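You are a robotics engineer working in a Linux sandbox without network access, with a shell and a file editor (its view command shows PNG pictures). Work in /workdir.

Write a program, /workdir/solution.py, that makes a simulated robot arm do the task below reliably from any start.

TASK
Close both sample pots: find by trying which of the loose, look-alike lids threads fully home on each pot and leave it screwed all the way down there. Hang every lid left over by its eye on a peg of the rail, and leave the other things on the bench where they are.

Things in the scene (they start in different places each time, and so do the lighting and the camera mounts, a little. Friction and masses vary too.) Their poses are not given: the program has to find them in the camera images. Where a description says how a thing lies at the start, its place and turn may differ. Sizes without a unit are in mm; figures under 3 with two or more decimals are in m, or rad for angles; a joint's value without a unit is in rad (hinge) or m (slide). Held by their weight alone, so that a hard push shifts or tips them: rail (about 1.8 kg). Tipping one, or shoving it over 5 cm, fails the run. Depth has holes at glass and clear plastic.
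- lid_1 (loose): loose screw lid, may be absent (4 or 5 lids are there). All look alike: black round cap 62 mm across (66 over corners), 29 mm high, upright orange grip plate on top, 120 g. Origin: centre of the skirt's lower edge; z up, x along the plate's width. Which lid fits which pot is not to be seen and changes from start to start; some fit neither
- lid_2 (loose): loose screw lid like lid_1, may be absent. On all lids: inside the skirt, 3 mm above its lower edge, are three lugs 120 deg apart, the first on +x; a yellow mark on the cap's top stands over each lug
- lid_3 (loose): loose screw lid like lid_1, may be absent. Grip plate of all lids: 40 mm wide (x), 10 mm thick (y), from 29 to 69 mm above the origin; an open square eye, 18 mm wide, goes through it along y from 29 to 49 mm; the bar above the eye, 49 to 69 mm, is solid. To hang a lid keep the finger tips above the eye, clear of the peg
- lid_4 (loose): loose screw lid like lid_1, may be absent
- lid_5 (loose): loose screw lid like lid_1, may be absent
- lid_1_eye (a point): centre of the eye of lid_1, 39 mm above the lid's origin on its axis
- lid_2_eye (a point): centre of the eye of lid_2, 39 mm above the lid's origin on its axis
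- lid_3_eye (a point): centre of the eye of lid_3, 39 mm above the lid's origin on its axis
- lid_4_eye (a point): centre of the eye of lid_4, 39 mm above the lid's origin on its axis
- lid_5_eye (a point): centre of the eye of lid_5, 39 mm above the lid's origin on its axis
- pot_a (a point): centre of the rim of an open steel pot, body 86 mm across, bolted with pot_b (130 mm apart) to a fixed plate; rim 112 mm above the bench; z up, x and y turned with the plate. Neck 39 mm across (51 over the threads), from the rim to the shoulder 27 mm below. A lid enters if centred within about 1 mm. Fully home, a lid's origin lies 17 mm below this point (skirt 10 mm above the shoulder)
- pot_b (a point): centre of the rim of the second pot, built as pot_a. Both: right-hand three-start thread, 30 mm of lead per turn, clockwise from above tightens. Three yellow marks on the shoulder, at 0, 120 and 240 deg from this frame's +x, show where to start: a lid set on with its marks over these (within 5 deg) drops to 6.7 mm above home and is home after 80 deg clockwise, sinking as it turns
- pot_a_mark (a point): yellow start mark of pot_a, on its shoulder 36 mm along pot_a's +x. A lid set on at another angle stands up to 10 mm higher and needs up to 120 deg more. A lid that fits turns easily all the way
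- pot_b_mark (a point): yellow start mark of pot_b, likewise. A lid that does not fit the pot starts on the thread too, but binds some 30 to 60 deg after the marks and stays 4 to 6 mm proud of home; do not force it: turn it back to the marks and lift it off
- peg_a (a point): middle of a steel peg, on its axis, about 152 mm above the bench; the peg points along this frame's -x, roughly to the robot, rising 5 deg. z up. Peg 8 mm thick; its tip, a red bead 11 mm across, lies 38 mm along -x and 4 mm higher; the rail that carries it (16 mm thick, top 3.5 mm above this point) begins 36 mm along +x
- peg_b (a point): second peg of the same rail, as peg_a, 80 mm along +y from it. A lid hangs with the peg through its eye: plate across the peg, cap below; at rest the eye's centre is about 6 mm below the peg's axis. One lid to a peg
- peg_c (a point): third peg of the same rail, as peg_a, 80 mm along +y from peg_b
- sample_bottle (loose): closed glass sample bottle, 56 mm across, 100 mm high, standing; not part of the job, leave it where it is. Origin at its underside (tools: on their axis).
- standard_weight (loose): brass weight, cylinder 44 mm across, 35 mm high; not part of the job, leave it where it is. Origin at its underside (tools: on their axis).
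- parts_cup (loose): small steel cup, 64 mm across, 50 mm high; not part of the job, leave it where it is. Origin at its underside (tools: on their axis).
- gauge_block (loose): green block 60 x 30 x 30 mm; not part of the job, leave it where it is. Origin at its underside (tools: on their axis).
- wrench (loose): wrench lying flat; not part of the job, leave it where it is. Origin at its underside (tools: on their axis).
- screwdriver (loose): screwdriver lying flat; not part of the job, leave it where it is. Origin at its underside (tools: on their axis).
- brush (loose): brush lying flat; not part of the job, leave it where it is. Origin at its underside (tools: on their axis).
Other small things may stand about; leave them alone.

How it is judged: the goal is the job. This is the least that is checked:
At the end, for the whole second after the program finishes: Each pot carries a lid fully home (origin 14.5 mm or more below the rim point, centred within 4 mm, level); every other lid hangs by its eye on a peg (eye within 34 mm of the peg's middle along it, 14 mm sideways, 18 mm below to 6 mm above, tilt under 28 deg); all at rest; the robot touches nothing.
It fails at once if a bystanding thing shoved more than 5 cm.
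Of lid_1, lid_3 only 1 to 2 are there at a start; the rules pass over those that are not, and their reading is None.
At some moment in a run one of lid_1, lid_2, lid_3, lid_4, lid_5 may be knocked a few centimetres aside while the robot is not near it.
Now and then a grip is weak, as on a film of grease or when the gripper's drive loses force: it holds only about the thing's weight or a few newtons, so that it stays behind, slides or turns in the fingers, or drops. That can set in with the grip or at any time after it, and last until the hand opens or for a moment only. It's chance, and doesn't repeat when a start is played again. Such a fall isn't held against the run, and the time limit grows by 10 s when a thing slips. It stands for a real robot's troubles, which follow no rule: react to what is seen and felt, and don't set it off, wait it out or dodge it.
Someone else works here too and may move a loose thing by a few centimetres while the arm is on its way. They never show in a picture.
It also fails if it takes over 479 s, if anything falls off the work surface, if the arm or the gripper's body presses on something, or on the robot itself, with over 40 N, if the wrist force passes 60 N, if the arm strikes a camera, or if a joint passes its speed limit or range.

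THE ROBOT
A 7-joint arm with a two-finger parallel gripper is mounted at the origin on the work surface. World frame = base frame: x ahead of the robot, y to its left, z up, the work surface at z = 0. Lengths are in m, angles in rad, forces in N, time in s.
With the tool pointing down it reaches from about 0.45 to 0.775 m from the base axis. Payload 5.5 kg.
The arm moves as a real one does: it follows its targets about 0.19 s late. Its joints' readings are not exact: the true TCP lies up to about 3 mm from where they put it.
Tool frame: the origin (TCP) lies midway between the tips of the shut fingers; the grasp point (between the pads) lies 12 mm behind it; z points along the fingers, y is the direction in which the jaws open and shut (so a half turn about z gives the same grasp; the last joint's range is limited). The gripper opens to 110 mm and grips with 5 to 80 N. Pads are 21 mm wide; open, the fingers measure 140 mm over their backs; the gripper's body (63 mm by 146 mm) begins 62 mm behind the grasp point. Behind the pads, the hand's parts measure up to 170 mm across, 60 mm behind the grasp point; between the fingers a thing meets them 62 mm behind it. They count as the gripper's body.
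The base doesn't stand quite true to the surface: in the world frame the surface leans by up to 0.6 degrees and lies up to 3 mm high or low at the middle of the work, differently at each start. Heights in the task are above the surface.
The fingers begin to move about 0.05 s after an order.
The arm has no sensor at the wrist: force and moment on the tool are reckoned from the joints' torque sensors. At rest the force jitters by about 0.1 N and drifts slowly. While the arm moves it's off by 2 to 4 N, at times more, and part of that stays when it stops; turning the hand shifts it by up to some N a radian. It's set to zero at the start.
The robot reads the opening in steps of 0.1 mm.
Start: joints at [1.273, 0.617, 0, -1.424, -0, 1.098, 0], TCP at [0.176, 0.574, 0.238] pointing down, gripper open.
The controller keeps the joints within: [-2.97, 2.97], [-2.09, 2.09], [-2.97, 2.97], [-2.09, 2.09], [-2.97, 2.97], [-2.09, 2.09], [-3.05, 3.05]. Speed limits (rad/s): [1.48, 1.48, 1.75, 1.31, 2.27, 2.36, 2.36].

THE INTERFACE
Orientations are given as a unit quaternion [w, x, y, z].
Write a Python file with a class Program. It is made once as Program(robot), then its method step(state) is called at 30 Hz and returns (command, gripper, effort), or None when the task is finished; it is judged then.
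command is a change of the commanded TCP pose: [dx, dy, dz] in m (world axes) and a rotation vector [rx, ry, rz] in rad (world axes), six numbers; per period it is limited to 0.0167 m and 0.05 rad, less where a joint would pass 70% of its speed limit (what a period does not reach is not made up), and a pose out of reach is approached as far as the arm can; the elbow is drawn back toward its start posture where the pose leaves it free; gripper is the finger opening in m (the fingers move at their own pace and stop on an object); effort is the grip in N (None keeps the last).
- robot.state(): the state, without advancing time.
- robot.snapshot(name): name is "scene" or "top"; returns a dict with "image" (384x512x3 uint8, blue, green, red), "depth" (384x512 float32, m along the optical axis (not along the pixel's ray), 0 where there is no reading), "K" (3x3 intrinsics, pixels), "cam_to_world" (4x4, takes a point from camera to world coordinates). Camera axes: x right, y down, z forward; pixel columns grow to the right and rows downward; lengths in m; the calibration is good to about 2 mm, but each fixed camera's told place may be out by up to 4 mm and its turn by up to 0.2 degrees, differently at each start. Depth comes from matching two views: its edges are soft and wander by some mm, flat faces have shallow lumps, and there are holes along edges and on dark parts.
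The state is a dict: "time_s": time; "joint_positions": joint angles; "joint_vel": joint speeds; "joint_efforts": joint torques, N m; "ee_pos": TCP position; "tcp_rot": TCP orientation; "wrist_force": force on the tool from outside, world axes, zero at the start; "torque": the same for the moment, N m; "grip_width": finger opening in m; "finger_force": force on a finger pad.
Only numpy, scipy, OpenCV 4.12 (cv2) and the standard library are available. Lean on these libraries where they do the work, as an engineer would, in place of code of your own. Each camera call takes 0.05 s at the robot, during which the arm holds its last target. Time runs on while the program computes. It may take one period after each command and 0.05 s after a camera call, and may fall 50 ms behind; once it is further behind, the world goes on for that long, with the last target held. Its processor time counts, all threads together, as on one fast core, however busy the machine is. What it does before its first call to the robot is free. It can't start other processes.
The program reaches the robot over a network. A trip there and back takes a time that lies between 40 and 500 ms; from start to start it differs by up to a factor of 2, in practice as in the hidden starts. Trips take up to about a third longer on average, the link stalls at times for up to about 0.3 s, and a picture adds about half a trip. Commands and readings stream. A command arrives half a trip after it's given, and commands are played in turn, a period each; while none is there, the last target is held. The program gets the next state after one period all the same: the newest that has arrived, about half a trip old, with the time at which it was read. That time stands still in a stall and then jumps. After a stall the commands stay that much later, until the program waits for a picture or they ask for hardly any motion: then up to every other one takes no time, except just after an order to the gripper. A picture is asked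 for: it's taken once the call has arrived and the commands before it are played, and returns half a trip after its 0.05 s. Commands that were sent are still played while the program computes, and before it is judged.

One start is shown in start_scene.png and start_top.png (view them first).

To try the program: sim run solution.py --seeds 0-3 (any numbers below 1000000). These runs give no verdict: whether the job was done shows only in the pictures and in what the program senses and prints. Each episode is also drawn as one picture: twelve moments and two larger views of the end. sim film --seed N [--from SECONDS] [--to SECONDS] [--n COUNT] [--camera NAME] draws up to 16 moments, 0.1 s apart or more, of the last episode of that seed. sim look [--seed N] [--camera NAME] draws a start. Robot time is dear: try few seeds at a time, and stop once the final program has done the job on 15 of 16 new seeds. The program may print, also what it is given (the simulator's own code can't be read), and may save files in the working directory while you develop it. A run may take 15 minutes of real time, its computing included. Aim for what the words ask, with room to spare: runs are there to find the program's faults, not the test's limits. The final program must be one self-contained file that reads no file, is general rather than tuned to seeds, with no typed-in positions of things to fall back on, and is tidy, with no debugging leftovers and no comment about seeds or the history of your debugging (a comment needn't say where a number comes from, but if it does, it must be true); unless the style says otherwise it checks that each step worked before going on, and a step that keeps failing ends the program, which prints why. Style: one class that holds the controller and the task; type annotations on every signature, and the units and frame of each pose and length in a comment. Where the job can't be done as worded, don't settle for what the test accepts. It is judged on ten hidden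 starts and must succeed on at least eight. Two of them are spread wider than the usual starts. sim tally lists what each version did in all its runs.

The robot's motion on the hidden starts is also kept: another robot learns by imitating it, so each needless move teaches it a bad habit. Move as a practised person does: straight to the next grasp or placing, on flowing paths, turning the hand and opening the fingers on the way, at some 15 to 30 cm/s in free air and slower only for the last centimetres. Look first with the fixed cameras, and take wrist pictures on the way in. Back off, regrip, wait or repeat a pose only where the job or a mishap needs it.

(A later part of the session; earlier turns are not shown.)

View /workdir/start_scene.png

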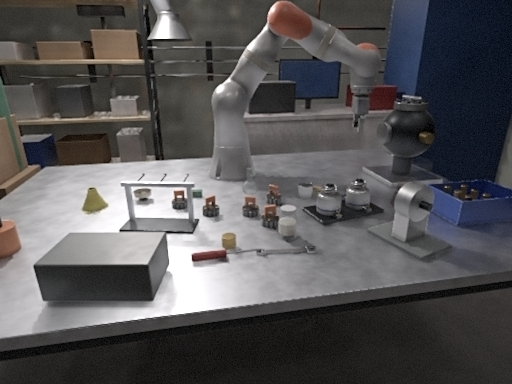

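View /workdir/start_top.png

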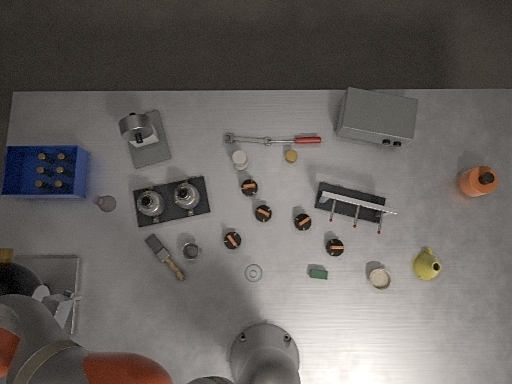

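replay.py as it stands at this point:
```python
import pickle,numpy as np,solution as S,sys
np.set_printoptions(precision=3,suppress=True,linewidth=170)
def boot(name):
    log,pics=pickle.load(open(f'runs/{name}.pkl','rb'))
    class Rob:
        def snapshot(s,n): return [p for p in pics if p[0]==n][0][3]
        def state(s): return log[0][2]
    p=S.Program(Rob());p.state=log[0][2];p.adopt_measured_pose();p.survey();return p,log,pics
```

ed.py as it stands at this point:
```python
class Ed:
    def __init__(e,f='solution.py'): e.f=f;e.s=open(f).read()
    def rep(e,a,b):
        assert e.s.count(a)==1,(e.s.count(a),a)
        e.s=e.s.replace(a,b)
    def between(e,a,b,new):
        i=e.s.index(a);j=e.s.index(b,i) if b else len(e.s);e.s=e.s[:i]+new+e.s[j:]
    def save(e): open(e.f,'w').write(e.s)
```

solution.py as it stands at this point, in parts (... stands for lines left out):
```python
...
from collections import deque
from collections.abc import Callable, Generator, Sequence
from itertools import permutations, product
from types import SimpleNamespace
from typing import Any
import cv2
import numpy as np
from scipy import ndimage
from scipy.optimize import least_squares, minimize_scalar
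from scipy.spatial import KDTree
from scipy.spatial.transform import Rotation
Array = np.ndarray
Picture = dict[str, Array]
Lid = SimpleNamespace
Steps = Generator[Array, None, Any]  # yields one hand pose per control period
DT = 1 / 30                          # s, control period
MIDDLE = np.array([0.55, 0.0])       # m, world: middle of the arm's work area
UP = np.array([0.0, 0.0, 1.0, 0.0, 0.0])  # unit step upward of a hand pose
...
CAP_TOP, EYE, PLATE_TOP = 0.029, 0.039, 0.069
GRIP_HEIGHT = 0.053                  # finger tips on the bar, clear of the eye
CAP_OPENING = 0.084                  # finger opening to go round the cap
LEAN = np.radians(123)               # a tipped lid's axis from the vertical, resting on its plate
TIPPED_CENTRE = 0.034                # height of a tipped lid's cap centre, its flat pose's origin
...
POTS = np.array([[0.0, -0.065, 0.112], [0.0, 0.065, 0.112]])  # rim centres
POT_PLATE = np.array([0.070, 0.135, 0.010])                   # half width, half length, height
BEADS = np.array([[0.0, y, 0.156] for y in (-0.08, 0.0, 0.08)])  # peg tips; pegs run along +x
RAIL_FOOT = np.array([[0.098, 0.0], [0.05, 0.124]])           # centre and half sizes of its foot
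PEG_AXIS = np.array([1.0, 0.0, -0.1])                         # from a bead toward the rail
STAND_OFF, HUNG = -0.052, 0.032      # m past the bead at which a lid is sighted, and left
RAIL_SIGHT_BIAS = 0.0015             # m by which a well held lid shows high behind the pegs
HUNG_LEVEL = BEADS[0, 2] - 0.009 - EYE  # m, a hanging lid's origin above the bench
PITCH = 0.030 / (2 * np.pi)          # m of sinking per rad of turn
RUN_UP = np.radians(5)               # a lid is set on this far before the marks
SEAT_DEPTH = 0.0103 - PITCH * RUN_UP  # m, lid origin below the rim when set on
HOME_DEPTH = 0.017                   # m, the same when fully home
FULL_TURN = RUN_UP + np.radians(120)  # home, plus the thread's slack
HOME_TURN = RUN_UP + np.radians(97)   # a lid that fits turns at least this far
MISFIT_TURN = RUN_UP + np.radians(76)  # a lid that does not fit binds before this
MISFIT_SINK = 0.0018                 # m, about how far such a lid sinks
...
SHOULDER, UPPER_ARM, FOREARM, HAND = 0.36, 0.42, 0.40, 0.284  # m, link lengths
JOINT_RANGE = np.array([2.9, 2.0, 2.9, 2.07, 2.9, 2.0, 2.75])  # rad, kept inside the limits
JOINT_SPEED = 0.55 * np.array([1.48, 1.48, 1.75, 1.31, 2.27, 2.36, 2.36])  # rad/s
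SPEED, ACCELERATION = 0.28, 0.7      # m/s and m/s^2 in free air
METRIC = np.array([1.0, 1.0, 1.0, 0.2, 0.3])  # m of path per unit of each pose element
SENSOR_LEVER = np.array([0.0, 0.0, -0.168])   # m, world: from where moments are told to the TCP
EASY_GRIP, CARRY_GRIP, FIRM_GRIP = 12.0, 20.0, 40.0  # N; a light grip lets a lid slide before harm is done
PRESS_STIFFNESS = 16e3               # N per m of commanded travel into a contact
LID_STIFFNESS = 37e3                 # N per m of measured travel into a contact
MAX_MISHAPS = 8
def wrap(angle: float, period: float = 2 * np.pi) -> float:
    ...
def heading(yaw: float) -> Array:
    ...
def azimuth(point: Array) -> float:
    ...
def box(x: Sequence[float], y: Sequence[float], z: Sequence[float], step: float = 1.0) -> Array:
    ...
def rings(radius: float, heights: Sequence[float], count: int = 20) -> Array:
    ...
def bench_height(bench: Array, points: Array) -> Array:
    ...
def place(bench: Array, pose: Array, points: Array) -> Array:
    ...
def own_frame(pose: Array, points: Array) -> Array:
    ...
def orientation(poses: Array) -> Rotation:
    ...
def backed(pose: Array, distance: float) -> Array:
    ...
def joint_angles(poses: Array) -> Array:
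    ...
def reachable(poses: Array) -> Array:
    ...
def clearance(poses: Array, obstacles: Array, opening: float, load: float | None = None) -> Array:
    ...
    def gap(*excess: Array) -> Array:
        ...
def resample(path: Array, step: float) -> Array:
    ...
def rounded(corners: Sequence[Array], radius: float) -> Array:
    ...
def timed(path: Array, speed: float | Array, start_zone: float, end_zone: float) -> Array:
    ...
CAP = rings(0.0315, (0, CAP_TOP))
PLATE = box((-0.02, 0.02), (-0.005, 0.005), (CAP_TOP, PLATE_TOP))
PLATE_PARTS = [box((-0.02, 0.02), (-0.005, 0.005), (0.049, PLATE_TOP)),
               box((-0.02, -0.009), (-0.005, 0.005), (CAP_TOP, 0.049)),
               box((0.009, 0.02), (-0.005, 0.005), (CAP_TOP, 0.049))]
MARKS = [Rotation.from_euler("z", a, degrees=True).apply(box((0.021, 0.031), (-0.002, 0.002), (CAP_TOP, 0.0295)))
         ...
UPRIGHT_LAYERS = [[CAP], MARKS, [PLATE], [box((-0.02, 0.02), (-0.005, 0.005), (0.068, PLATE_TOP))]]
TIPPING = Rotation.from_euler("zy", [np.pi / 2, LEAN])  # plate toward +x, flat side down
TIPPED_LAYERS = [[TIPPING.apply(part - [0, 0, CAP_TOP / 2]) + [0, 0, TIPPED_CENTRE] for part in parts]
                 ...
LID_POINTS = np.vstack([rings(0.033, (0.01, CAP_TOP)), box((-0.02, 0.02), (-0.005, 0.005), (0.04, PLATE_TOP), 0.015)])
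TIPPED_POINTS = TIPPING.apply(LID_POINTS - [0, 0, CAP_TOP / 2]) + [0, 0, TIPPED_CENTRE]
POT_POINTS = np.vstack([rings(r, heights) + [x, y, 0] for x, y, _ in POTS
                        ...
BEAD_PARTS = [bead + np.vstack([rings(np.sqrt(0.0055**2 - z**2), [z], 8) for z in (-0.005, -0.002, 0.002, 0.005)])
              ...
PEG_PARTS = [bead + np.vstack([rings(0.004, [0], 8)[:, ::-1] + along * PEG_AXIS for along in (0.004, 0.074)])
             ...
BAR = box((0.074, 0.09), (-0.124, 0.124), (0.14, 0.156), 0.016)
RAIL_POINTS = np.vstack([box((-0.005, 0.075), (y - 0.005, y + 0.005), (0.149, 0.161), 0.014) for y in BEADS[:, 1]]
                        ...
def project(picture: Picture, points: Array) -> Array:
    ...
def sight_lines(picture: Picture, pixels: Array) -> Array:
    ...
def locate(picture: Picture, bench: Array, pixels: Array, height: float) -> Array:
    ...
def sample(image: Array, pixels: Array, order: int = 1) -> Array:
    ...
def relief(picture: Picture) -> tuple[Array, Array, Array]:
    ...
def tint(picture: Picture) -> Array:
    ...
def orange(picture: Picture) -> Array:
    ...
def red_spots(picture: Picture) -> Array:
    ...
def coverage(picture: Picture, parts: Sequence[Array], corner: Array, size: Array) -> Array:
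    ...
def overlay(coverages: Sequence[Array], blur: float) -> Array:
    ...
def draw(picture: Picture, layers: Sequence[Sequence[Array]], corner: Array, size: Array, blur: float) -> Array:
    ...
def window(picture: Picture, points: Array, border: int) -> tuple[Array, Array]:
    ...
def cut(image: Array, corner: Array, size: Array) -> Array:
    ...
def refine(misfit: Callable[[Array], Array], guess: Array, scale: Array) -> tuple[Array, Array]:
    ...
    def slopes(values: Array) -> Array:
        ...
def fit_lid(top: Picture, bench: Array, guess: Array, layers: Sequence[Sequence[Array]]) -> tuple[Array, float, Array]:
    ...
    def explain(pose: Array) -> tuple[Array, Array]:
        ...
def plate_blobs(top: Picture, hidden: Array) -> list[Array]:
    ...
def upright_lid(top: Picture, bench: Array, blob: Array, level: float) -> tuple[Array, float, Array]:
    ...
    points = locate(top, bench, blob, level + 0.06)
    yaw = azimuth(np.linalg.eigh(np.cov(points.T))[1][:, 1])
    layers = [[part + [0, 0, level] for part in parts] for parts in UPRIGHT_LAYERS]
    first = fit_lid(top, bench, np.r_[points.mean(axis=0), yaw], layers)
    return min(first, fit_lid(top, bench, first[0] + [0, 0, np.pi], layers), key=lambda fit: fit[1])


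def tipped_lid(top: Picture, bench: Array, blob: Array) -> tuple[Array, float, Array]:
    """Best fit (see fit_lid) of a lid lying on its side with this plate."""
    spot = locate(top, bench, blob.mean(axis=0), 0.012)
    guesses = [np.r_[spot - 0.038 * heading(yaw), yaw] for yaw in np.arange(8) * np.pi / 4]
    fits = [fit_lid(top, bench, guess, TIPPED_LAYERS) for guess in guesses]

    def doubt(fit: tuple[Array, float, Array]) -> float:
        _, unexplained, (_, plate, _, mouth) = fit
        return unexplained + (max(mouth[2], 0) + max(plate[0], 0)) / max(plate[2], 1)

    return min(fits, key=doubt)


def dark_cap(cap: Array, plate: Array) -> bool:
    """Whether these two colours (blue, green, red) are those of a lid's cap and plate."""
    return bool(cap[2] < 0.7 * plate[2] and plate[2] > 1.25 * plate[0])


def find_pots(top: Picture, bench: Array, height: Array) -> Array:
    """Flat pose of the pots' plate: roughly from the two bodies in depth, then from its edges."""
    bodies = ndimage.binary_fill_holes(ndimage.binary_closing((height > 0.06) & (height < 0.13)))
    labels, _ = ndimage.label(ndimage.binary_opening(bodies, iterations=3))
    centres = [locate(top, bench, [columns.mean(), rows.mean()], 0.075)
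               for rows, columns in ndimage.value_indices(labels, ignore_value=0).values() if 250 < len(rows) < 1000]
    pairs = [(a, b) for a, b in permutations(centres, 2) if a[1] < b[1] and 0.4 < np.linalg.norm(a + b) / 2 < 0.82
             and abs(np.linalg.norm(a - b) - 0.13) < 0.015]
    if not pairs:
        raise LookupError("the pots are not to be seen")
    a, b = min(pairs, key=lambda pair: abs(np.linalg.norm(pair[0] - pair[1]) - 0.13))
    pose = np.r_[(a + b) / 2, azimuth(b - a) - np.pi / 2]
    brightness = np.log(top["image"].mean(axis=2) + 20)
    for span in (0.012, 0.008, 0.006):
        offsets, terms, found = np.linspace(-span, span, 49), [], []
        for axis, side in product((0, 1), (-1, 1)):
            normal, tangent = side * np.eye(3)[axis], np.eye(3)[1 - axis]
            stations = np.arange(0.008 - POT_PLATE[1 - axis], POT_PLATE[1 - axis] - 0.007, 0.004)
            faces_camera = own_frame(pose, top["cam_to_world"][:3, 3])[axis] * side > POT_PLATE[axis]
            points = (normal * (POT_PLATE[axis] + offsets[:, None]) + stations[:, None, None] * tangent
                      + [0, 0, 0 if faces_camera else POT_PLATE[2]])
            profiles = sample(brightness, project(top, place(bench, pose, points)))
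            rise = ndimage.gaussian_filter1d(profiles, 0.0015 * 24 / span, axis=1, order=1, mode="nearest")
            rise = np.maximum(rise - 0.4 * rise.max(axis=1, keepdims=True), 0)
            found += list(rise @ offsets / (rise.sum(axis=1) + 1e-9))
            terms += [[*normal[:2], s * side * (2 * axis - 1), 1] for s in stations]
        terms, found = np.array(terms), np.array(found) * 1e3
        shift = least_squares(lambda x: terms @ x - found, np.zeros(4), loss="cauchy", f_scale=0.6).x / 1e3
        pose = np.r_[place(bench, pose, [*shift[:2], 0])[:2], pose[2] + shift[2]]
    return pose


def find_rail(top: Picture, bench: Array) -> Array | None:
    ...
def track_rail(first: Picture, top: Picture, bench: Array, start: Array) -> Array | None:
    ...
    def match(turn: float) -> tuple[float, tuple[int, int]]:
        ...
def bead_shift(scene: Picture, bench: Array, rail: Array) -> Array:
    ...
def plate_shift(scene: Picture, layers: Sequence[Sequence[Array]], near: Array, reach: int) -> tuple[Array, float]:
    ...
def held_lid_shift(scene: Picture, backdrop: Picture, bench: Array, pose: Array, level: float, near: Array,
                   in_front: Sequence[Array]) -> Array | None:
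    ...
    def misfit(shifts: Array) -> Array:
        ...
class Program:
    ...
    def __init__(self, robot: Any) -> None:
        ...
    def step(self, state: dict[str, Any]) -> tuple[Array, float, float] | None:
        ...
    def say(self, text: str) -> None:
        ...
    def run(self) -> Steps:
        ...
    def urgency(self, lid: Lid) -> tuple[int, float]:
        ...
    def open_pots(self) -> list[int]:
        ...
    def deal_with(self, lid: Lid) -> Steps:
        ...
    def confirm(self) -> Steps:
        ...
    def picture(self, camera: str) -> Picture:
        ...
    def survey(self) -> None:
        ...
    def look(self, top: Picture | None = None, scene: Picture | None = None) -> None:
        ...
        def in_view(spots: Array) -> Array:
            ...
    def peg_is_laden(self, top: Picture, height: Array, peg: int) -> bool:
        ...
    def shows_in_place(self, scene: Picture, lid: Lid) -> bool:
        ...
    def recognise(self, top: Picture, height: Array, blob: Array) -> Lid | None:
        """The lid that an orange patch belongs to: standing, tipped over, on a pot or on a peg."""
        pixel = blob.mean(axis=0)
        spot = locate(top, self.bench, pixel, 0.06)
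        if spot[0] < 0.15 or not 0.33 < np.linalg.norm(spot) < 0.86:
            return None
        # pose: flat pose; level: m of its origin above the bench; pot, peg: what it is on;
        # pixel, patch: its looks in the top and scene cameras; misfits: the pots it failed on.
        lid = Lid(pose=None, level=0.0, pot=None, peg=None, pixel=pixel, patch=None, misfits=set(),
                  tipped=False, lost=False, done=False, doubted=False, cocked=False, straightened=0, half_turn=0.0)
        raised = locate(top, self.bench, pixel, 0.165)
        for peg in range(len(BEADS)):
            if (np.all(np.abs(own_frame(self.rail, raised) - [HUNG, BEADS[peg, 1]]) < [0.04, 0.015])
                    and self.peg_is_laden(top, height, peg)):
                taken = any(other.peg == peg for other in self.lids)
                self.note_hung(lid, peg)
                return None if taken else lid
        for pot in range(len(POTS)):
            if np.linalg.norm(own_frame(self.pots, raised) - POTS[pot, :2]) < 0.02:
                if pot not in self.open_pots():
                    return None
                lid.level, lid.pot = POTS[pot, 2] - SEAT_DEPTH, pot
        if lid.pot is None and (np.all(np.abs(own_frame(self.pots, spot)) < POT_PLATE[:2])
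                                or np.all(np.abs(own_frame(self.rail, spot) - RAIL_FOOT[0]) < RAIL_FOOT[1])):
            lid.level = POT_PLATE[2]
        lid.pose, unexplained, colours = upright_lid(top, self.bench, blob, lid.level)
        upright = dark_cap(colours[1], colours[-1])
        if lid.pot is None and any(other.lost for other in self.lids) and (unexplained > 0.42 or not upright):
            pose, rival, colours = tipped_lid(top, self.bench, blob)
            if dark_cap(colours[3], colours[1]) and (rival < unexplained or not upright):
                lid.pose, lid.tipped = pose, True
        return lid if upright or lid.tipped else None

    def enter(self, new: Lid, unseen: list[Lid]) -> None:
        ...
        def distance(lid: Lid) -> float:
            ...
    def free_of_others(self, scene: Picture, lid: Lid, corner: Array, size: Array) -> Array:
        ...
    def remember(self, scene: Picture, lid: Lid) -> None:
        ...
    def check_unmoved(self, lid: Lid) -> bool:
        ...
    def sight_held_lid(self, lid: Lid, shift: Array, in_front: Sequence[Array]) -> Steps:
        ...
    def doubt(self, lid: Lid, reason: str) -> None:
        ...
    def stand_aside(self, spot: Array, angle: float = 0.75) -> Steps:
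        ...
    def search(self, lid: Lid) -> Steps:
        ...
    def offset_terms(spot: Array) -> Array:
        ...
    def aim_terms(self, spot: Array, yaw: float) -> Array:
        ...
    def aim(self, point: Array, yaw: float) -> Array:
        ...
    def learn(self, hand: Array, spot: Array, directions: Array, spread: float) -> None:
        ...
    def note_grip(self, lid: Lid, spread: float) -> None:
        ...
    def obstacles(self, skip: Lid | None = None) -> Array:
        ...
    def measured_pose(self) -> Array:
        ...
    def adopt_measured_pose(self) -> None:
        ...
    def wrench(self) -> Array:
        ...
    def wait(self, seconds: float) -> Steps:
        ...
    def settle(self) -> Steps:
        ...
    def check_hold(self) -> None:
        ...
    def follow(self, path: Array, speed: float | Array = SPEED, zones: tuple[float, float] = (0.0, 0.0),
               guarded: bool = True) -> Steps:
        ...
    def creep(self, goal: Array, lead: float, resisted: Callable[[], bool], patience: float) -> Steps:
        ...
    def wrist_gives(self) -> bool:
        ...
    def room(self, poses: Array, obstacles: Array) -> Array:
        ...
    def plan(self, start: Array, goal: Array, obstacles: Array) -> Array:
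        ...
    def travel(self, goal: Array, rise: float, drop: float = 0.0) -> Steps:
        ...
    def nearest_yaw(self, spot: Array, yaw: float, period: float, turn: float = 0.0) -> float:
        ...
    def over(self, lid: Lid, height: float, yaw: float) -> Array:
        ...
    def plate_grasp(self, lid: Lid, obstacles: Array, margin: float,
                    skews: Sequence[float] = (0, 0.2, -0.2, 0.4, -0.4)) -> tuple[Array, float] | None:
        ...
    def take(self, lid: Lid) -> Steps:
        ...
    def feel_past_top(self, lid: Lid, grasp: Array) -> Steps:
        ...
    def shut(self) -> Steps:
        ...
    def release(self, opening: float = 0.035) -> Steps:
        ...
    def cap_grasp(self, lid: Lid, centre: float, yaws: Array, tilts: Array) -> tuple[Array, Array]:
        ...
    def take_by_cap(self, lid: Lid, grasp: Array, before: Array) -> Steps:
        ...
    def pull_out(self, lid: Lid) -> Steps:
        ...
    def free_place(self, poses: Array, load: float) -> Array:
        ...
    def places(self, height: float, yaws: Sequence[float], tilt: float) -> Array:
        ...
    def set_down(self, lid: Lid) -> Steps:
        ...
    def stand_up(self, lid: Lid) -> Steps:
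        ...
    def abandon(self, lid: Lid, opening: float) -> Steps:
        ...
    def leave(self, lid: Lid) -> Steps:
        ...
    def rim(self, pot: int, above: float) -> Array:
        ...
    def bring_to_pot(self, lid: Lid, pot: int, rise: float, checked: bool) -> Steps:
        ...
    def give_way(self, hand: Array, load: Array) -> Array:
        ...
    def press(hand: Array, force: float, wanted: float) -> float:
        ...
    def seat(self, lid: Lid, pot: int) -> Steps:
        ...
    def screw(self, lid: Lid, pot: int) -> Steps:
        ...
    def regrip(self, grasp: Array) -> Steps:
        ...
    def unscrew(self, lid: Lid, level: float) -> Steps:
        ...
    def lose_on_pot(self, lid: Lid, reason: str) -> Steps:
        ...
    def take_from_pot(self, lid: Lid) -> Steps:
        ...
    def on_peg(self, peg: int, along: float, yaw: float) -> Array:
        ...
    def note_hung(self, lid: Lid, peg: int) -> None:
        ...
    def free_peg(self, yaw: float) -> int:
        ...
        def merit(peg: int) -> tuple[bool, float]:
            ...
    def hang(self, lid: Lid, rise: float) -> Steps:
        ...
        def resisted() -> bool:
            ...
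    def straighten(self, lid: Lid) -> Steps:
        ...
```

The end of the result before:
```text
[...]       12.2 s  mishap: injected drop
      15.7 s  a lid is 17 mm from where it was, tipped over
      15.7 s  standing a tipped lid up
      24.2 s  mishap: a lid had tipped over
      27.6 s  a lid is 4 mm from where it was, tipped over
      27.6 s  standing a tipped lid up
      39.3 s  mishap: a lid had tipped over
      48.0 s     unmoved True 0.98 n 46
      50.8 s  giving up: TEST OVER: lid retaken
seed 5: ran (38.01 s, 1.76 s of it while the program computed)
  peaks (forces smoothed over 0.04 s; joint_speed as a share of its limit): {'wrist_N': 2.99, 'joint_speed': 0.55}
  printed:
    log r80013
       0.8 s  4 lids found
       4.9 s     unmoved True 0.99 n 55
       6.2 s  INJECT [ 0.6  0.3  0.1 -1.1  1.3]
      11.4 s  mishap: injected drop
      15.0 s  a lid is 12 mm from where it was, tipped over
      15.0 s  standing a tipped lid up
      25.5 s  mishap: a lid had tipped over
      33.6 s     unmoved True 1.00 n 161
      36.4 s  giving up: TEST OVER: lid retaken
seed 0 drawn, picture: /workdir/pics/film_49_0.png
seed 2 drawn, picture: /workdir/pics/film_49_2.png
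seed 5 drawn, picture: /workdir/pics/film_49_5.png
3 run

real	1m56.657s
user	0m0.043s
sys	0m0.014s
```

```bash
cd /workdir && cat > t20.py <<'E'
from replay import *
from solution import *
p,log,pics=boot('r40505');print([(n,round(t)) for n,t,c,x in pics])
T=[]
for n,t,c,x in pics[3:]:
    if n!='top':continue
    _,h,_=relief(x);hid=ndimage.distance_transform_edt(~ndimage.binary_opening(h>.21))<8;im=x['image'].copy();im[hid]//=2;T.append(im)
    for b in plate_blobs(x,hid):
        s=locate(x,p.bench,b.mean(0),.06)
        if s[1]>.25:
            u=upright_lid(x,p.bench,b,0);q=tipped_lid(x,p.bench,b);print(round(t),s,len(b),u[1],q[1],q[0],q[2].round().tolist())
cv2.imwrite('pics/z.png',np.hstack(T))
E
python3 t20.py
```

View /workdir/pics/z.png

```text
   0.0 s  4 lids found
[('scene', 0), ('top', 0), ('scene', 4), ('top', 14), ('top', 19), ('top', 27)]
14 [0.251 0.398] 63 0.6173192102592456 0.612947486416294 [0.246 0.371 1.655] [[158.0, 164.0, 173.0], [65.0, 76.0, 97.0], [106.0, 114.0, 126.0], [165.0, 171.0, 177.0]]
19 [0.344 0.31 ] 93 0.6954912581175794 0.6950999161181144 [0.332 0.286 1.368] [[144.0, 148.0, 154.0], [107.0, 121.0, 137.0], [128.0, 139.0, 152.0], [109.0, 115.0, 122.0]]
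19 [0.249 0.399] 56 0.5435434088671037 0.551142306426124 [0.241 0.369 1.54 ] [[197.0, 204.0, 214.0], [97.0, 111.0, 135.0], [137.0, 145.0, 158.0], [189.0, 195.0, 202.0]]
27 [0.348 0.315] 98 0.6900463476395983 0.7972768941040368 [0.347 0.299 1.507] [[142.0, 147.0, 153.0], [109.0, 123.0, 137.0], [122.0, 133.0, 145.0], [120.0, 129.0, 138.0]]
27 [0.25  0.398] 62 0.5734865917364126 0.5450090483676701 [0.246 0.367 1.656] [[161.0, 168.0, 178.0], [76.0, 88.0, 110.0], [119.0, 126.0, 138.0], [189.0, 195.0, 201.0]]
```

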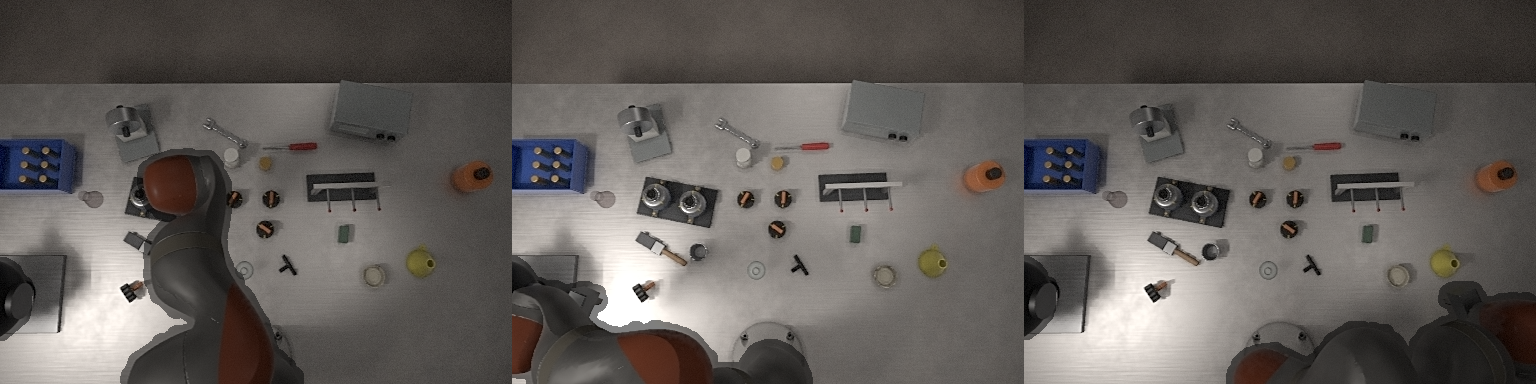

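```bash
cd /workdir && cat > t21.py <<'E'
from replay import *
from solution import *
np.set_printoptions(precision=3)
for nm,ts,near in (('r40505',(14,19),(.25,.398)),('r66987',(15,27),None),('r80013',(14,),None)):
  p,log,pics=boot(nm)
  for n,t,c,x in pics[3:]:
    if n!='top' or min(abs(t-q) for q in ts)>1.2:continue
    _,h,_=relief(x);hid=ndimage.distance_transform_edt(~ndimage.binary_opening(h>.21))<8
    for b in plate_blobs(x,hid):
        s=locate(x,p.bench,b.mean(0),.012)
        if min(np.linalg.norm(l.pose[:2]-s) for l in p.lids)<.012 or s[0]<.15 or np.linalg.norm(s)>.8: continue
        print(nm,round(t),s,'up',round(upright_lid(x,p.bench,b,0)[1],2))
        for yaw in np.arange(8)*np.pi/4:
            po,u,col=fit_lid(x,p.bench,np.r_[s-.038*heading(yaw),yaw],TIPPED_LAYERS);print('    ',po,round(u,2),col[1:].round().astype(int).tolist())
E
python3 t21.py
```

```text
   0.0 s  4 lids found
r40505 14 [0.247 0.413] up 0.62
     [0.207 0.413 0.162] 0.66 [[52, 63, 82], [81, 85, 88], [201, 207, 213]]
     [0.216 0.387 0.82 ] 0.57 [[50, 64, 90], [94, 99, 105], [196, 202, 209]]
     [0.246 0.371 1.655] 0.61 [[65, 76, 97], [106, 114, 126], [165, 171, 177]]
     [0.279 0.391 2.603] 0.57 [[59, 68, 86], [136, 145, 157], [205, 212, 218]]
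     [0.288 0.422 3.237] 0.42 [[62, 74, 96], [210, 216, 223], [210, 216, 223]]
     [0.287 0.434 3.299] 0.42 [[54, 64, 79], [218, 224, 231], [213, 219, 226]]
     [0.242 0.452 4.583] 0.66 [[64, 72, 87], [122, 126, 130], [230, 237, 243]]
     [0.223 0.44  5.381] 0.37 [[69, 78, 93], [38, 40, 43], [238, 243, 248]]
r40505 19 [0.344 0.321] up 0.7
     [ 0.306  0.326 -0.612] 0.49 [[84, 99, 116], [173, 180, 187], [191, 197, 203]]
     [0.322 0.287 0.922] 0.79 [[115, 128, 143], [125, 136, 147], [120, 126, 133]]
     [0.332 0.286 1.368] 0.7 [[107, 121, 137], [128, 139, 152], [109, 115, 122]]
     [0.381 0.3   2.738] 0.54 [[80, 97, 115], [172, 178, 184], [182, 188, 194]]
     [0.388 0.313 2.808] 0.64 [[83, 99, 116], [184, 190, 196], [188, 194, 200]]
     [0.368 0.344 4.031] 0.79 [[114, 127, 142], [156, 167, 180], [125, 134, 145]]
     [0.336 0.359 5.014] 0.74 [[102, 117, 134], [172, 183, 194], [218, 224, 231]]
     [0.32  0.352 5.632] 0.42 [[94, 111, 130], [200, 207, 214], [218, 225, 232]]
r40505 19 [0.245 0.414] up 0.54
     [0.207 0.416 0.132] 0.68 [[79, 92, 113], [106, 109, 113], [225, 227, 228]]
     [0.215 0.386 0.749] 0.54 [[59, 74, 102], [132, 137, 143], [222, 227, 232]]
     [0.241 0.369 1.54 ] 0.55 [[97, 111, 135], [137, 145, 158], [189, 195, 202]]
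     [0.273 0.385 2.724] 0.57 [[114, 122, 135], [143, 152, 166], [231, 237, 243]]
     [0.286 0.419 3.24 ] 0.42 [[77, 91, 116], [238, 241, 244], [247, 252, 254]]
     [0.285 0.433 3.464] 0.49 [[90, 102, 123], [247, 250, 250], [251, 255, 255]]
     [0.239 0.452 4.601] 0.66 [[90, 100, 115], [139, 141, 142], [251, 251, 252]]
     [0.223 0.44  5.381] 0.4 [[112, 122, 140], [53, 56, 58], [253, 253, 253]]
   0.0 s  4 lids found
r66987 15 [ 0.492 -0.006] up 0.67
     [ 0.453  0.001 -0.048] 0.67 [[99, 112, 140], [100, 103, 109], [121, 124, 127]]
     [ 0.475 -0.041  1.087] 0.57 [[102, 111, 131], [71, 75, 81], [55, 57, 60]]
     [ 0.476 -0.041  1.264] 0.56 [[102, 112, 132], [73, 77, 82], [54, 55, 58]]
     [ 0.522 -0.029  2.27 ] 0.67 [[102, 113, 137], [106, 109, 113], [124, 127, 130]]
     [ 0.536 -0.013  2.826] 0.6 [[106, 117, 138], [125, 127, 131], [124, 127, 131]]
     [0.52  0.022 4.015] 0.65 [[100, 110, 131], [122, 127, 134], [132, 134, 138]]
     [0.492 0.035 4.615] 0.66 [[102, 112, 132], [120, 125, 133], [130, 132, 136]]
     [0.462 0.022 5.731] 0.6 [[101, 115, 143], [118, 121, 127], [128, 131, 134]]
r66987 27 [0.506 0.107] up 0.66
     [ 0.469  0.121 -0.319] 0.66 [[87, 100, 124], [109, 112, 118], [129, 132, 135]]
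     [0.478 0.077 0.835] 0.56 [[109, 118, 136], [69, 73, 78], [45, 46, 48]]
     [0.504 0.08  1.352] 0.73 [[112, 121, 140], [103, 109, 119], [79, 81, 84]]
     [0.543 0.089 2.5  ] 0.63 [[102, 113, 135], [130, 133, 136], [133, 136, 140]]
     [0.551 0.103 3.007] 0.69 [[105, 115, 133], [133, 135, 139], [133, 136, 140]]
     [0.543 0.136 4.023] 0.66 [[115, 123, 140], [134, 137, 142], [138, 140, 144]]
     [0.497 0.151 5.015] 0.63 [[108, 119, 140], [137, 140, 144], [142, 145, 149]]
     [0.482 0.145 5.473] 0.66 [[105, 117, 140], [136, 139, 143], [139, 142, 145]]
r66987 27 [0.293 0.331] up 0.73
     [ 0.256  0.34  -0.34 ] 0.63 [[90, 111, 132], [148, 151, 155], [142, 145, 149]]
     [0.269 0.3   0.823] 0.87 [[108, 123, 139], [113, 125, 137], [116, 122, 130]]
     [0.289 0.287 1.593] 0.83 [[101, 118, 136], [112, 125, 138], [120, 125, 131]]
     [0.318 0.307 2.631] 0.68 [[92, 113, 134], [115, 127, 139], [156, 159, 163]]
     [0.333 0.323 2.912] 0.74 [[89, 112, 135], [133, 140, 147], [163, 166, 169]]
     [0.317 0.362 3.965] 0.86 [[108, 123, 139], [120, 130, 141], [122, 127, 133]]
     [0.295 0.368 4.757] 0.9 [[103, 120, 138], [121, 130, 141], [147, 150, 154]]
     [0.269 0.358 5.795] 0.62 [[94, 115, 135], [150, 154, 158], [151, 154, 157]]
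   0.0 s  4 lids found
r80013 15 [0.615 0.322] up 0.55
     [ 0.582  0.325 -0.143] 0.69 [[63, 73, 99], [48, 53, 67], [69, 71, 72]]
     [0.585 0.291 1.038] 0.59 [[33, 43, 70], [47, 52, 66], [121, 123, 125]]
     [0.617 0.284 1.763] 0.58 [[39, 47, 70], [80, 86, 100], [121, 124, 125]]
     [0.645 0.298 2.619] 0.51 [[52, 61, 86], [114, 117, 122], [123, 125, 125]]
     [0.65  0.331 3.273] 0.48 [[54, 63, 88], [127, 129, 130], [122, 124, 124]]
     [0.652 0.34  3.312] 0.51 [[55, 62, 82], [129, 131, 131], [124, 126, 126]]
     [0.611 0.362 4.425] 0.63 [[37, 43, 61], [77, 78, 80], [122, 124, 125]]
     [0.593 0.344 5.336] 0.52 [[54, 63, 88], [44, 47, 55], [59, 60, 61]]
```

```bash
cd /workdir && cat > p12.py <<'E'
from ed import Ed
e=Ed()
e.between('''def tipped_lid(top''','''def find_pots''','''def tipped_lid(top: Picture, bench: Array, blob: Array) -> tuple[Array, float, float]:
    """Best fit of a lid on its side with this plate: flat pose, share unexplained, cap's brightness to plate's."""
    spot, red = locate(top, bench, blob.mean(axis=0), 0.012), top["image"][..., 2].astype(float)
    fits = []
    for yaw in np.arange(8) * np.pi / 4:
        pose, unexplained, _ = fit_lid(top, bench, np.r_[spot - 0.038 * heading(yaw), yaw], TIPPED_LAYERS)
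        cap = project(top, place(bench, pose, box((-0.01, 0.01), (-0.02, 0.02), (TIPPED_CENTRE, TIPPED_CENTRE), 0.004)))
        fits.append((pose, unexplained, sample(red, cap).mean() / sample(red, blob).mean()))
    return min(fits, key=lambda fit: fit[1] + fit[2])


''')
e.rep('''        upright = dark_cap(colours[1], colours[-1])
''','''        cap, plate = colours[1], colours[-1]
        upright = cap[2] < 0.7 * plate[2] and plate[2] > 1.25 * plate[0]  # a dark cap under an orange plate
''')
e.rep('''            pose, rival, colours = tipped_lid(top, self.bench, blob)
            if dark_cap(colours[3], colours[1]) and (rival < unexplained or not upright):
''','''            pose, rival, shade = tipped_lid(top, self.bench, blob)
            if shade < 0.7 and rival < (unexplained if upright else 0.65):
''')
e.save()
E
python3 p12.py; sed -i 's/^        for yaw in np.arange(8).*/        print("   ",tipped_lid(x,p.bench,b))\n        for yaw in []:/' t21.py; python3 t21.py
```

```bash
cd /workdir && awk '{ if (length($0)>120) print FILENAME": "FNR": "length($0) }' solution.py | wc -l; python3 -m pyflakes solution.py 2>&1 | head; sed -n '/^class Program/,/def stand_aside/p' solution.py
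```

```text
   0.0 s  4 lids found
r40505 14 [0.247 0.413] up 0.62
    (array([0.223, 0.44 , 5.381]), 0.366264097276002, np.float64(0.8216989369451254))
r40505 19 [0.344 0.321] up 0.7
    (array([0.332, 0.286, 1.368]), 0.6950999161181144, np.float64(1.2024884690403008))
r40505 19 [0.245 0.414] up 0.54
    (array([0.223, 0.44 , 5.381]), 0.3991152652347979, np.float64(0.8937106804296201))
   0.0 s  4 lids found
r66987 15 [ 0.492 -0.006] up 0.67
    (array([ 0.475, -0.041,  1.087]), 0.5737697773411704, np.float64(0.5073758843486317))
r66987 27 [0.506 0.107] up 0.66
    (array([0.478, 0.077, 0.835]), 0.5556814386465356, np.float64(0.44955126293946784))
r66987 27 [0.293 0.331] up 0.73
    (array([0.317, 0.362, 3.965]), 0.8567310215835566, np.float64(0.942608226746356))
   0.0 s  4 lids found
r80013 15 [0.615 0.322] up 0.55
    (array([0.593, 0.344, 5.336]), 0.5202566378486648, np.float64(0.6159182976976327))
```

```text
5
class Program:
    """Runs the task as one generator of hand poses. A step that fails raises RuntimeError."""

    def __init__(self, robot: Any) -> None:
        self.robot = robot
        self.steps = self.run()
        self.state: dict[str, Any] = {}
        self.target = np.zeros(5)                 # commanded hand pose
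        self.target_turn = Rotation.identity()    # commanded orientation, tool to world
        self.opening, self.effort = 0.11, CARRY_GRIP  # m, N
        self.bench = np.zeros(3)
        self.pots, self.rail = np.zeros(3), np.zeros(3)  # flat poses
        self.clutter = np.zeros((0, 3))           # m, map: points on the other things
        self.lids: list[Lid] = []
        self.held: Lid | None = None
        self.first_top: Picture = {}              # pictures from before anything was moved
        self.first_scene: Picture = {}
        self.first_rail = np.zeros(3)             # the rail's flat pose then
        self.pot_shift, self.rail_shift = np.zeros(2), np.zeros(2)  # pixels, scene picture less map there
        self.sightings: list[float] = []          # m by which well held lids have shown high at the pots
        self.grip_error = 0.0                     # m by which the held lid hangs low
        # Kalman filter: world less map at MIDDLE (x, y in m), the map's scale and turn errors,
        # and how far (m) the held lid's axis lies from the TCP along the hand's yaw direction.
        self.errors = np.zeros(5)
        self.covariance = np.diag([0.0035, 0.0035, 0.004, 0.003, 0.0]) ** 2

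    def step(self, state: dict[str, Any]) -> tuple[Array, float, float] | None:
        """One control period: the change of the commanded pose, the opening and the grip."""
        first, self.state = not self.state, state
        if first:
            self.adopt_measured_pose()
        pose = next(self.steps, None)
        if pose is None:
            return None
        turn = orientation(pose)
        command = np.r_[pose[:3] - self.target[:3], (turn * self.target_turn.inv()).as_rotvec()]
        self.target, self.target_turn = pose.copy(), turn
        return command, self.opening, self.effort

    def say(self, text: str) -> None:
        print(f"{self.state['time_s']:6.1f} s  {text}")

    # ------------------------------------------------------------ the task

    def run(self) -> Steps:
        """Deal with one lid after the other, and recover when a step fails."""
        try:
            try:
                self.survey()
            except LookupError as reason:
                self.say(f"{reason}, looking again with the arm further aside")
                aside = azimuth(self.target) + 0.3
                yield from self.follow(np.array([self.target, np.r_[0.5 * heading(aside), 0.26, self.target[3] + 0.3, 0]]))
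                yield from self.wait(0.3)
                self.survey()
            mishaps = 0
            while True:
                try:
                    loose = [lid for lid in self.lids if not lid.done]
                    if loose:
                        yield from self.deal_with(min(loose, key=self.urgency))
                    elif (yield from self.confirm()):
                        self.say("done: both pots are closed and the other lids hang on the rail")
                        return
                except RuntimeError as mishap:
                    self.say(f"mishap: {mishap}")
                    mishaps += 1
                    if mishaps > MAX_MISHAPS:
                        raise LookupError(f"steps keep failing, the last: {mishap}") from mishap
        except LookupError as reason:
            self.say(f"giving up: {reason}")

    def urgency(self, lid: Lid) -> tuple[int, float]:
        """Sort key: a lid in trouble comes first, then the nearest; those that need room come last."""
        if lid is self.held or lid.pot is not None or lid.lost:
            return 0, 0.0
        rank = 3 if lid.tipped else 2 if self.plate_grasp(lid, self.obstacles(lid), 0.01) is None else 1
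        return rank, float(np.linalg.norm(lid.pose[:2] - self.target[:2]))

    def open_pots(self) -> list[int]:
        return [k for k in range(len(POTS)) if not any(lid.done and lid.pot == k for lid in self.lids)]

    def deal_with(self, lid: Lid) -> Steps:
        """Take a lid, try it on the open pots, and hang it up if it fits none."""
        if lid is self.held:
            yield from self.set_down(lid)
        elif lid.tipped and not lid.lost:
            yield from self.stand_up(lid)
            raise RuntimeError("a lid had tipped over")
        if lid.lost:
            yield from self.search(lid)
            return
        rise = yield from (self.take(lid) if lid.pot is None else self.take_from_pot(lid))
        checked = False
        for pot in self.open_pots():
            if pot in lid.misfits:
                continue
            yield from self.bring_to_pot(lid, pot, rise, checked)
            yield from self.seat(lid, pot)
            if (yield from self.screw(lid, pot)):
                self.say(f"pot {pot} is closed")
                yield from self.leave(lid)
                return
            level = lid.seat[2] - (MISFIT_SINK if lid.slipped else lid.sunk)
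            if lid.slipped:
                yield from self.regrip(np.r_[self.target[:2], level, min(self.target[3] + 0.5, lid.seat[3]), 0])
            rise, checked = (yield from self.unscrew(lid, level)), not lid.slipped
            if lid.sunk < 0.0004:
                raise RuntimeError("the lid did not start on the thread")
            if lid.turned > MISFIT_TURN:
                self.doubt(lid, "the lid bound too late for a misfit and too early for home")
            self.say(f"the lid does not fit pot {pot}")
            lid.misfits.add(pot)
        if sum(not other.done for other in self.lids) <= len(self.open_pots()):
            lid.misfits.clear()
            raise RuntimeError("a lid that is needed for a pot seemed not to fit")
        yield from self.hang(lid, rise)
        self.say(f"the lid hangs on peg {lid.peg}")
        yield from self.leave(lid)

    def confirm(self) -> Steps:
        """Withdraw and check that every lid is where it belongs; True if so."""
        yield from self.follow(np.array([self.target, self.target + 0.06 * UP]))
        yield from self.wait(1.0)
        scene = self.picture("scene")
        suspects = [lid for lid in self.lids if not self.shows_in_place(scene, lid)]
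        if suspects:
            yield from self.stand_aside(suspects[0].pose, 0.85)
            self.look()
        askew = [lid for lid in suspects if lid.done and lid.peg is not None]
        for lid in askew:
            yield from self.straighten(lid)
        if askew or not all(lid.done for lid in self.lids):
            return False
        if self.open_pots():
            raise LookupError("no lid is left for the open pot")
        return True

    # ------------------------------------------------------------ seeing

    def picture(self, camera: str) -> Picture:
        """Take a picture, and read the state that goes with it."""
        picture = self.robot.snapshot(camera)
        self.state = self.robot.state()
        return picture

    def survey(self) -> None:
        """First look: the bench, the pots, the rail and the lids."""
        scene, top = self.picture("scene"), self.picture("top")
        _, height, bench = relief(top)
        # Depth gives the slope well, but its scale error is larger than the bench's own offset.
        self.bench = (bench + relief(scene)[2]) / 2 * [1, 1, 0.25]
        self.pots = find_pots(top, self.bench, height)
        rail = find_rail(top, self.bench)
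        if rail is None:
            raise LookupError("the rail is not to be seen")
        self.rail, self.first_rail, self.first_top, self.first_scene = rail, rail, top, scene
        self.look(top, scene)
        if not self.lids:
            raise LookupError("no lid is to be seen")
        beads = bead_shift(scene, self.bench, self.rail)
        shifts, matches = zip(*[plate_shift(scene, [[place(self.bench, lid.pose, part) for part in PLATE_PARTS]], beads, 3)
                                for lid in self.lids], (beads, 0.73))
        self.pot_shift = np.average(shifts, axis=0, weights=np.maximum(np.array(matches) - 0.6, 0) ** 4)
        self.rail_shift = np.array([beads[0], self.pot_shift[1]])  # a half hidden bead tells its height poorly
        self.say(f"{len(self.lids)} lids found")

    def look(self, top: Picture | None = None, scene: Picture | None = None) -> None:
        """Bring the map up to date wherever the arm leaves the top camera a view.

        The scene picture is the older of the two, so that a lid moved in between fails its check.
        """
        top = top or self.picture("top")
        points, height, _ = relief(top)
        arm = ndimage.binary_opening(height > 0.21)
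        hidden = ndimage.distance_transform_edt(~arm) < 8

        def in_view(spots: Array) -> Array:
            return sample(hidden.astype(np.uint8), project(top, spots), 0) == 0

        beads = place(self.bench, self.rail, BEADS)
        if in_view(np.vstack([beads, place(self.bench, self.rail, BAR)])).all():
            rail = track_rail(self.first_top, top, self.bench, self.first_rail)
            if rail is not None and np.abs(place(self.bench, rail, BEADS) - beads).max() > 0.0015:
                self.say("the rail has shifted")
                self.rail = rail
        blobs = plate_blobs(top, hidden)
        unseen = []
        for lid in self.lids:
            if lid is self.held or lid.done and lid.peg is None:
                continue
            visible = in_view(place(self.bench, lid.pose, rings(0.04, [lid.level + 0.05]))).all()
            if lid.done and (not visible or self.peg_is_laden(top, height, lid.peg)):
                continue
            same = [i for i, blob in enumerate(blobs)
                    if lid.pixel is not None and np.linalg.norm(blob.mean(axis=0) - lid.pixel) < 0.8]
            if same and not lid.lost:
                blobs.pop(same[0])
                continue
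            unseen.append(lid)
            if visible:
                lid.lost, lid.done, lid.pot, lid.peg = True, False, None, None
        for blob in blobs:
            new = self.recognise(top, height, blob)
            if new is not None and in_view(place(self.bench, new.pose, rings(0.035, [new.level + CAP_TOP]))).all():
                self.enter(new, unseen)
        fresh = [lid for lid in self.lids if not (lid.done or lid.lost or lid.tipped) and lid.patch is None]
        if fresh and scene is None:
            return self.look(scene=self.picture("scene"))
        for lid in fresh:
            self.remember(scene, lid)

        tall = points[ndimage.binary_opening((height > 0.014) & ~hidden, np.ones((2, 2)))]
        tall = tall[(tall[:, 0] > 0.2) & (np.hypot(tall[:, 0], tall[:, 1]) < 0.95)]
        known = np.all(np.abs(own_frame(self.pots, tall)) < POT_PLATE[:2] + 0.005, axis=1)
        known |= np.all(np.abs(own_frame(self.rail, tall) - [0.065, 0]) < [0.09, 0.14], axis=1)
        for spot in [lid.pose for lid in self.lids] + [self.target]:
            known |= np.linalg.norm(tall[:, :2] - spot[:2], axis=1) < 0.047
        columns = np.vstack([tall[~known] * [1, 1, share] for share in (1.0, 0.65, 0.3)])
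        columns = np.unique(np.round(columns[columns[:, 2] > 0.008] / 0.01), axis=0) * 0.01
        self.clutter = np.vstack([self.clutter[~in_view(self.clutter)], columns])

    def peg_is_laden(self, top: Picture, height: Array, peg: int) -> bool:
        """Whether the heights (m) in the top picture show a cap hanging under a peg."""
        beside = box((0.02, 0.055), (0.011, 0.023), (0, 0), 0.004)
        points = np.vstack([beside, beside * [1, -1, 1]]) + [0, BEADS[peg, 1], HUNG_LEVEL + CAP_TOP]
        return bool(np.mean(sample(height, project(top, place(self.bench, self.rail, points)), 0) > 0.1) > 0.3)

    def shows_in_place(self, scene: Picture, lid: Lid) -> bool:
        """Whether the scene picture shows a lid's plate over its pot, or upright on its peg."""
        plate = [place(self.bench, lid.pose, part + [0, 0, lid.level]) for part in PLATE_PARTS]
        if lid.peg is None:
            pixel = project(scene, plate[0].mean(axis=0, keepdims=True)) + self.pot_shift
            return bool(sample(ndimage.binary_dilation(orange(scene), iterations=3), pixel, 0)[0])
        shift, match = plate_shift(scene, [plate, [place(self.bench, self.rail, BAR)]], self.rail_shift, 4)
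        return bool(match > 0.82 and np.linalg.norm(shift - self.rail_shift) < 2.7)

    def recognise(self, top: Picture, height: Array, blob: Array) -> Lid | None:
        """The lid that an orange patch belongs to: standing, tipped over, on a pot or on a peg."""
        pixel = blob.mean(axis=0)
        spot = locate(top, self.bench, pixel, 0.06)
        if spot[0] < 0.15 or not 0.33 < np.linalg.norm(spot) < 0.86:
            return None
        # pose: flat pose; level: m of its origin above the bench; pot, peg: what it is on;
        # pixel, patch: its looks in the top and scene cameras; misfits: the pots it failed on.
        lid = Lid(pose=None, level=0.0, pot=None, peg=None, pixel=pixel, patch=None, misfits=set(),
                  tipped=False, lost=False, done=False, doubted=False, cocked=False, straightened=0, half_turn=0.0)
        raised = locate(top, self.bench, pixel, 0.165)
        for peg in range(len(BEADS)):
            if (np.all(np.abs(own_frame(self.rail, raised) - [HUNG, BEADS[peg, 1]]) < [0.04, 0.015])
                    and self.peg_is_laden(top, height, peg)):
                taken = any(other.peg == peg for other in self.lids)
                self.note_hung(lid, peg)
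                return None if taken else lid
        for pot in range(len(POTS)):
            if np.linalg.norm(own_frame(self.pots, raised) - POTS[pot, :2]) < 0.02:
                if pot not in self.open_pots():
                    return None
                lid.level, lid.pot = POTS[pot, 2] - SEAT_DEPTH, pot
        if lid.pot is None and (np.all(np.abs(own_frame(self.pots, spot)) < POT_PLATE[:2])
                                or np.all(np.abs(own_frame(self.rail, spot) - RAIL_FOOT[0]) < RAIL_FOOT[1])):
            lid.level = POT_PLATE[2]
        lid.pose, unexplained, colours = upright_lid(top, self.bench, blob, lid.level)
        cap, plate = colours[1], colours[-1]
        upright = cap[2] < 0.7 * plate[2] and plate[2] > 1.25 * plate[0]  # a dark cap under an orange plate
        if lid.pot is None and any(other.lost for other in self.lids) and (unexplained > 0.42 or not upright):
            pose, rival, shade = tipped_lid(top, self.bench, blob)
            if shade < 0.7 and rival < (unexplained if upright else 0.65):
                lid.pose, lid.tipped = pose, True
        return lid if upright or lid.tipped else None

    def enter(self, new: Lid, unseen: list[Lid]) -> None:
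        """Enter a sighting: as the nearest known lid not seen in its place, or else as a new one."""
        def distance(lid: Lid) -> float:
            return float(np.linalg.norm(lid.pose[:2] - new.pose[:2]))

        known = min([lid for lid in unseen if lid.lost or distance(lid) < 0.12], key=distance, default=None)
        if known is None:
            self.lids.append(new)
            return
        if distance(known) > 0.004:
            self.say(f"a lid is {distance(known) * 1e3:.0f} mm from where it was" + ", tipped over" * new.tipped)
        if new.pot is not None:  # the marks show poorly there, so go by the yaw it was left at
            turn = wrap(new.pose[2] - known.pose[2], np.pi)
            off_centre = np.linalg.norm(own_frame(self.pots, new.pose) - POTS[new.pot, :2])
            new.pose[2], new.cocked = known.pose[2] + turn, abs(turn) > 0.5 or off_centre > 0.007
        unseen[:] = [lid for lid in unseen if lid is not known]
        vars(known).update(vars(new), misfits=known.misfits, doubted=known.doubted)

    def free_of_others(self, scene: Picture, lid: Lid, corner: Array, size: Array) -> Array:
        """Mask of the pixels of a window in the scene camera that show no other lid's plate."""
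        plates = [place(self.bench, other.pose, PLATE * [1.4, 3, 1] + [0, 0, other.level + dz])
                  for other in self.lids if other is not lid for dz in (-0.01, 0.01)]
        return draw(scene, [plates], corner, size, 0.8)[..., 0] > 0.9

    def remember(self, scene: Picture, lid: Lid) -> None:
        """Keep the look of a lid's plate in the scene camera."""
        corner, size = window(scene, place(self.bench, lid.pose, PLATE + [0, 0, lid.level]), 3)
        lid.patch = corner, size, self.free_of_others(scene, lid, corner, size), cut(tint(scene), corner, size)

    def check_unmoved(self, lid: Lid) -> bool:
        """Just before a grasp, make sure the lid is still there; False if the scene camera cannot tell."""
        if lid.patch is None:
            return False
        corner, size, own, before = lid.patch
        scene = self.picture("scene")
        own = own & self.free_of_others(scene, lid, corner, size)
        if np.sum(before[own] > 0.12) < 10:
            return False
        now = tint(scene)
        likeness = [np.corrcoef(before[own], cut(now, corner + shift, size)[own])[0, 1]
                    for shift in ((0, 0), (0, 3), (0, -3), (3, 0), (-3, 0))]
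        if not likeness[0] > max(0.85, *likeness[1:]):
            lid.lost = True
            raise RuntimeError("the lid has been moved")
        return True

    def sight_held_lid(self, lid: Lid, shift: Array, in_front: Sequence[Array]) -> Steps:
        """Take a scene picture: where the held lid is, less where it should be, or None if it does not show.

        `shift` is that camera's offset (pixels) from the map at this place. Returns the sideways
        direction (x, y) of its view, and the differences (m) that way and upward.
        """
        yield from self.wait(0.25)
        scene = self.picture("scene")
        self.check_hold()
        hand = self.measured_pose()
        axis = hand[:2] - self.aim_terms(hand, hand[3]) @ self.errors
        level = hand[2] - GRIP_HEIGHT - self.grip_error - bench_height(self.bench, axis)
        pose = np.r_[axis + level * self.bench[:2], hand[3]]
        seen = held_lid_shift(scene, self.first_scene, self.bench, pose, level, shift, in_front)
        if seen is None:
            self.doubt(lid, "the lid does not show in the hand as it should")
            return None
        eye = place(self.bench, pose, [0, 0, level + EYE])
        sideways = np.r_[heading(azimuth(eye - scene["cam_to_world"][:3, 3]) - np.pi / 2), 0]
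        rates = np.column_stack([project(scene, eye + 1e-3 * d) - project(scene, eye) for d in (sideways, UP[:3])])
        aside, above = np.linalg.solve(rates, seen - shift) * 1e-3
        if abs(aside) > 0.012 or abs(above - self.grip_error) > 0.009:
            self.grip_error -= above
            self.doubt(lid, "the lid sits badly in the hand")
            self.grip_error += above
        return sideways[:2], aside, above

    def doubt(self, lid: Lid, reason: str) -> None:
        """Fail the step on a doubtful sign, once for each lid; after that its feel has to decide."""
        if not lid.doubted:
            lid.doubted = True
            raise RuntimeError(reason)

    def stand_aside(self, spot: Array, angle: float = 0.75) -> Steps:
```

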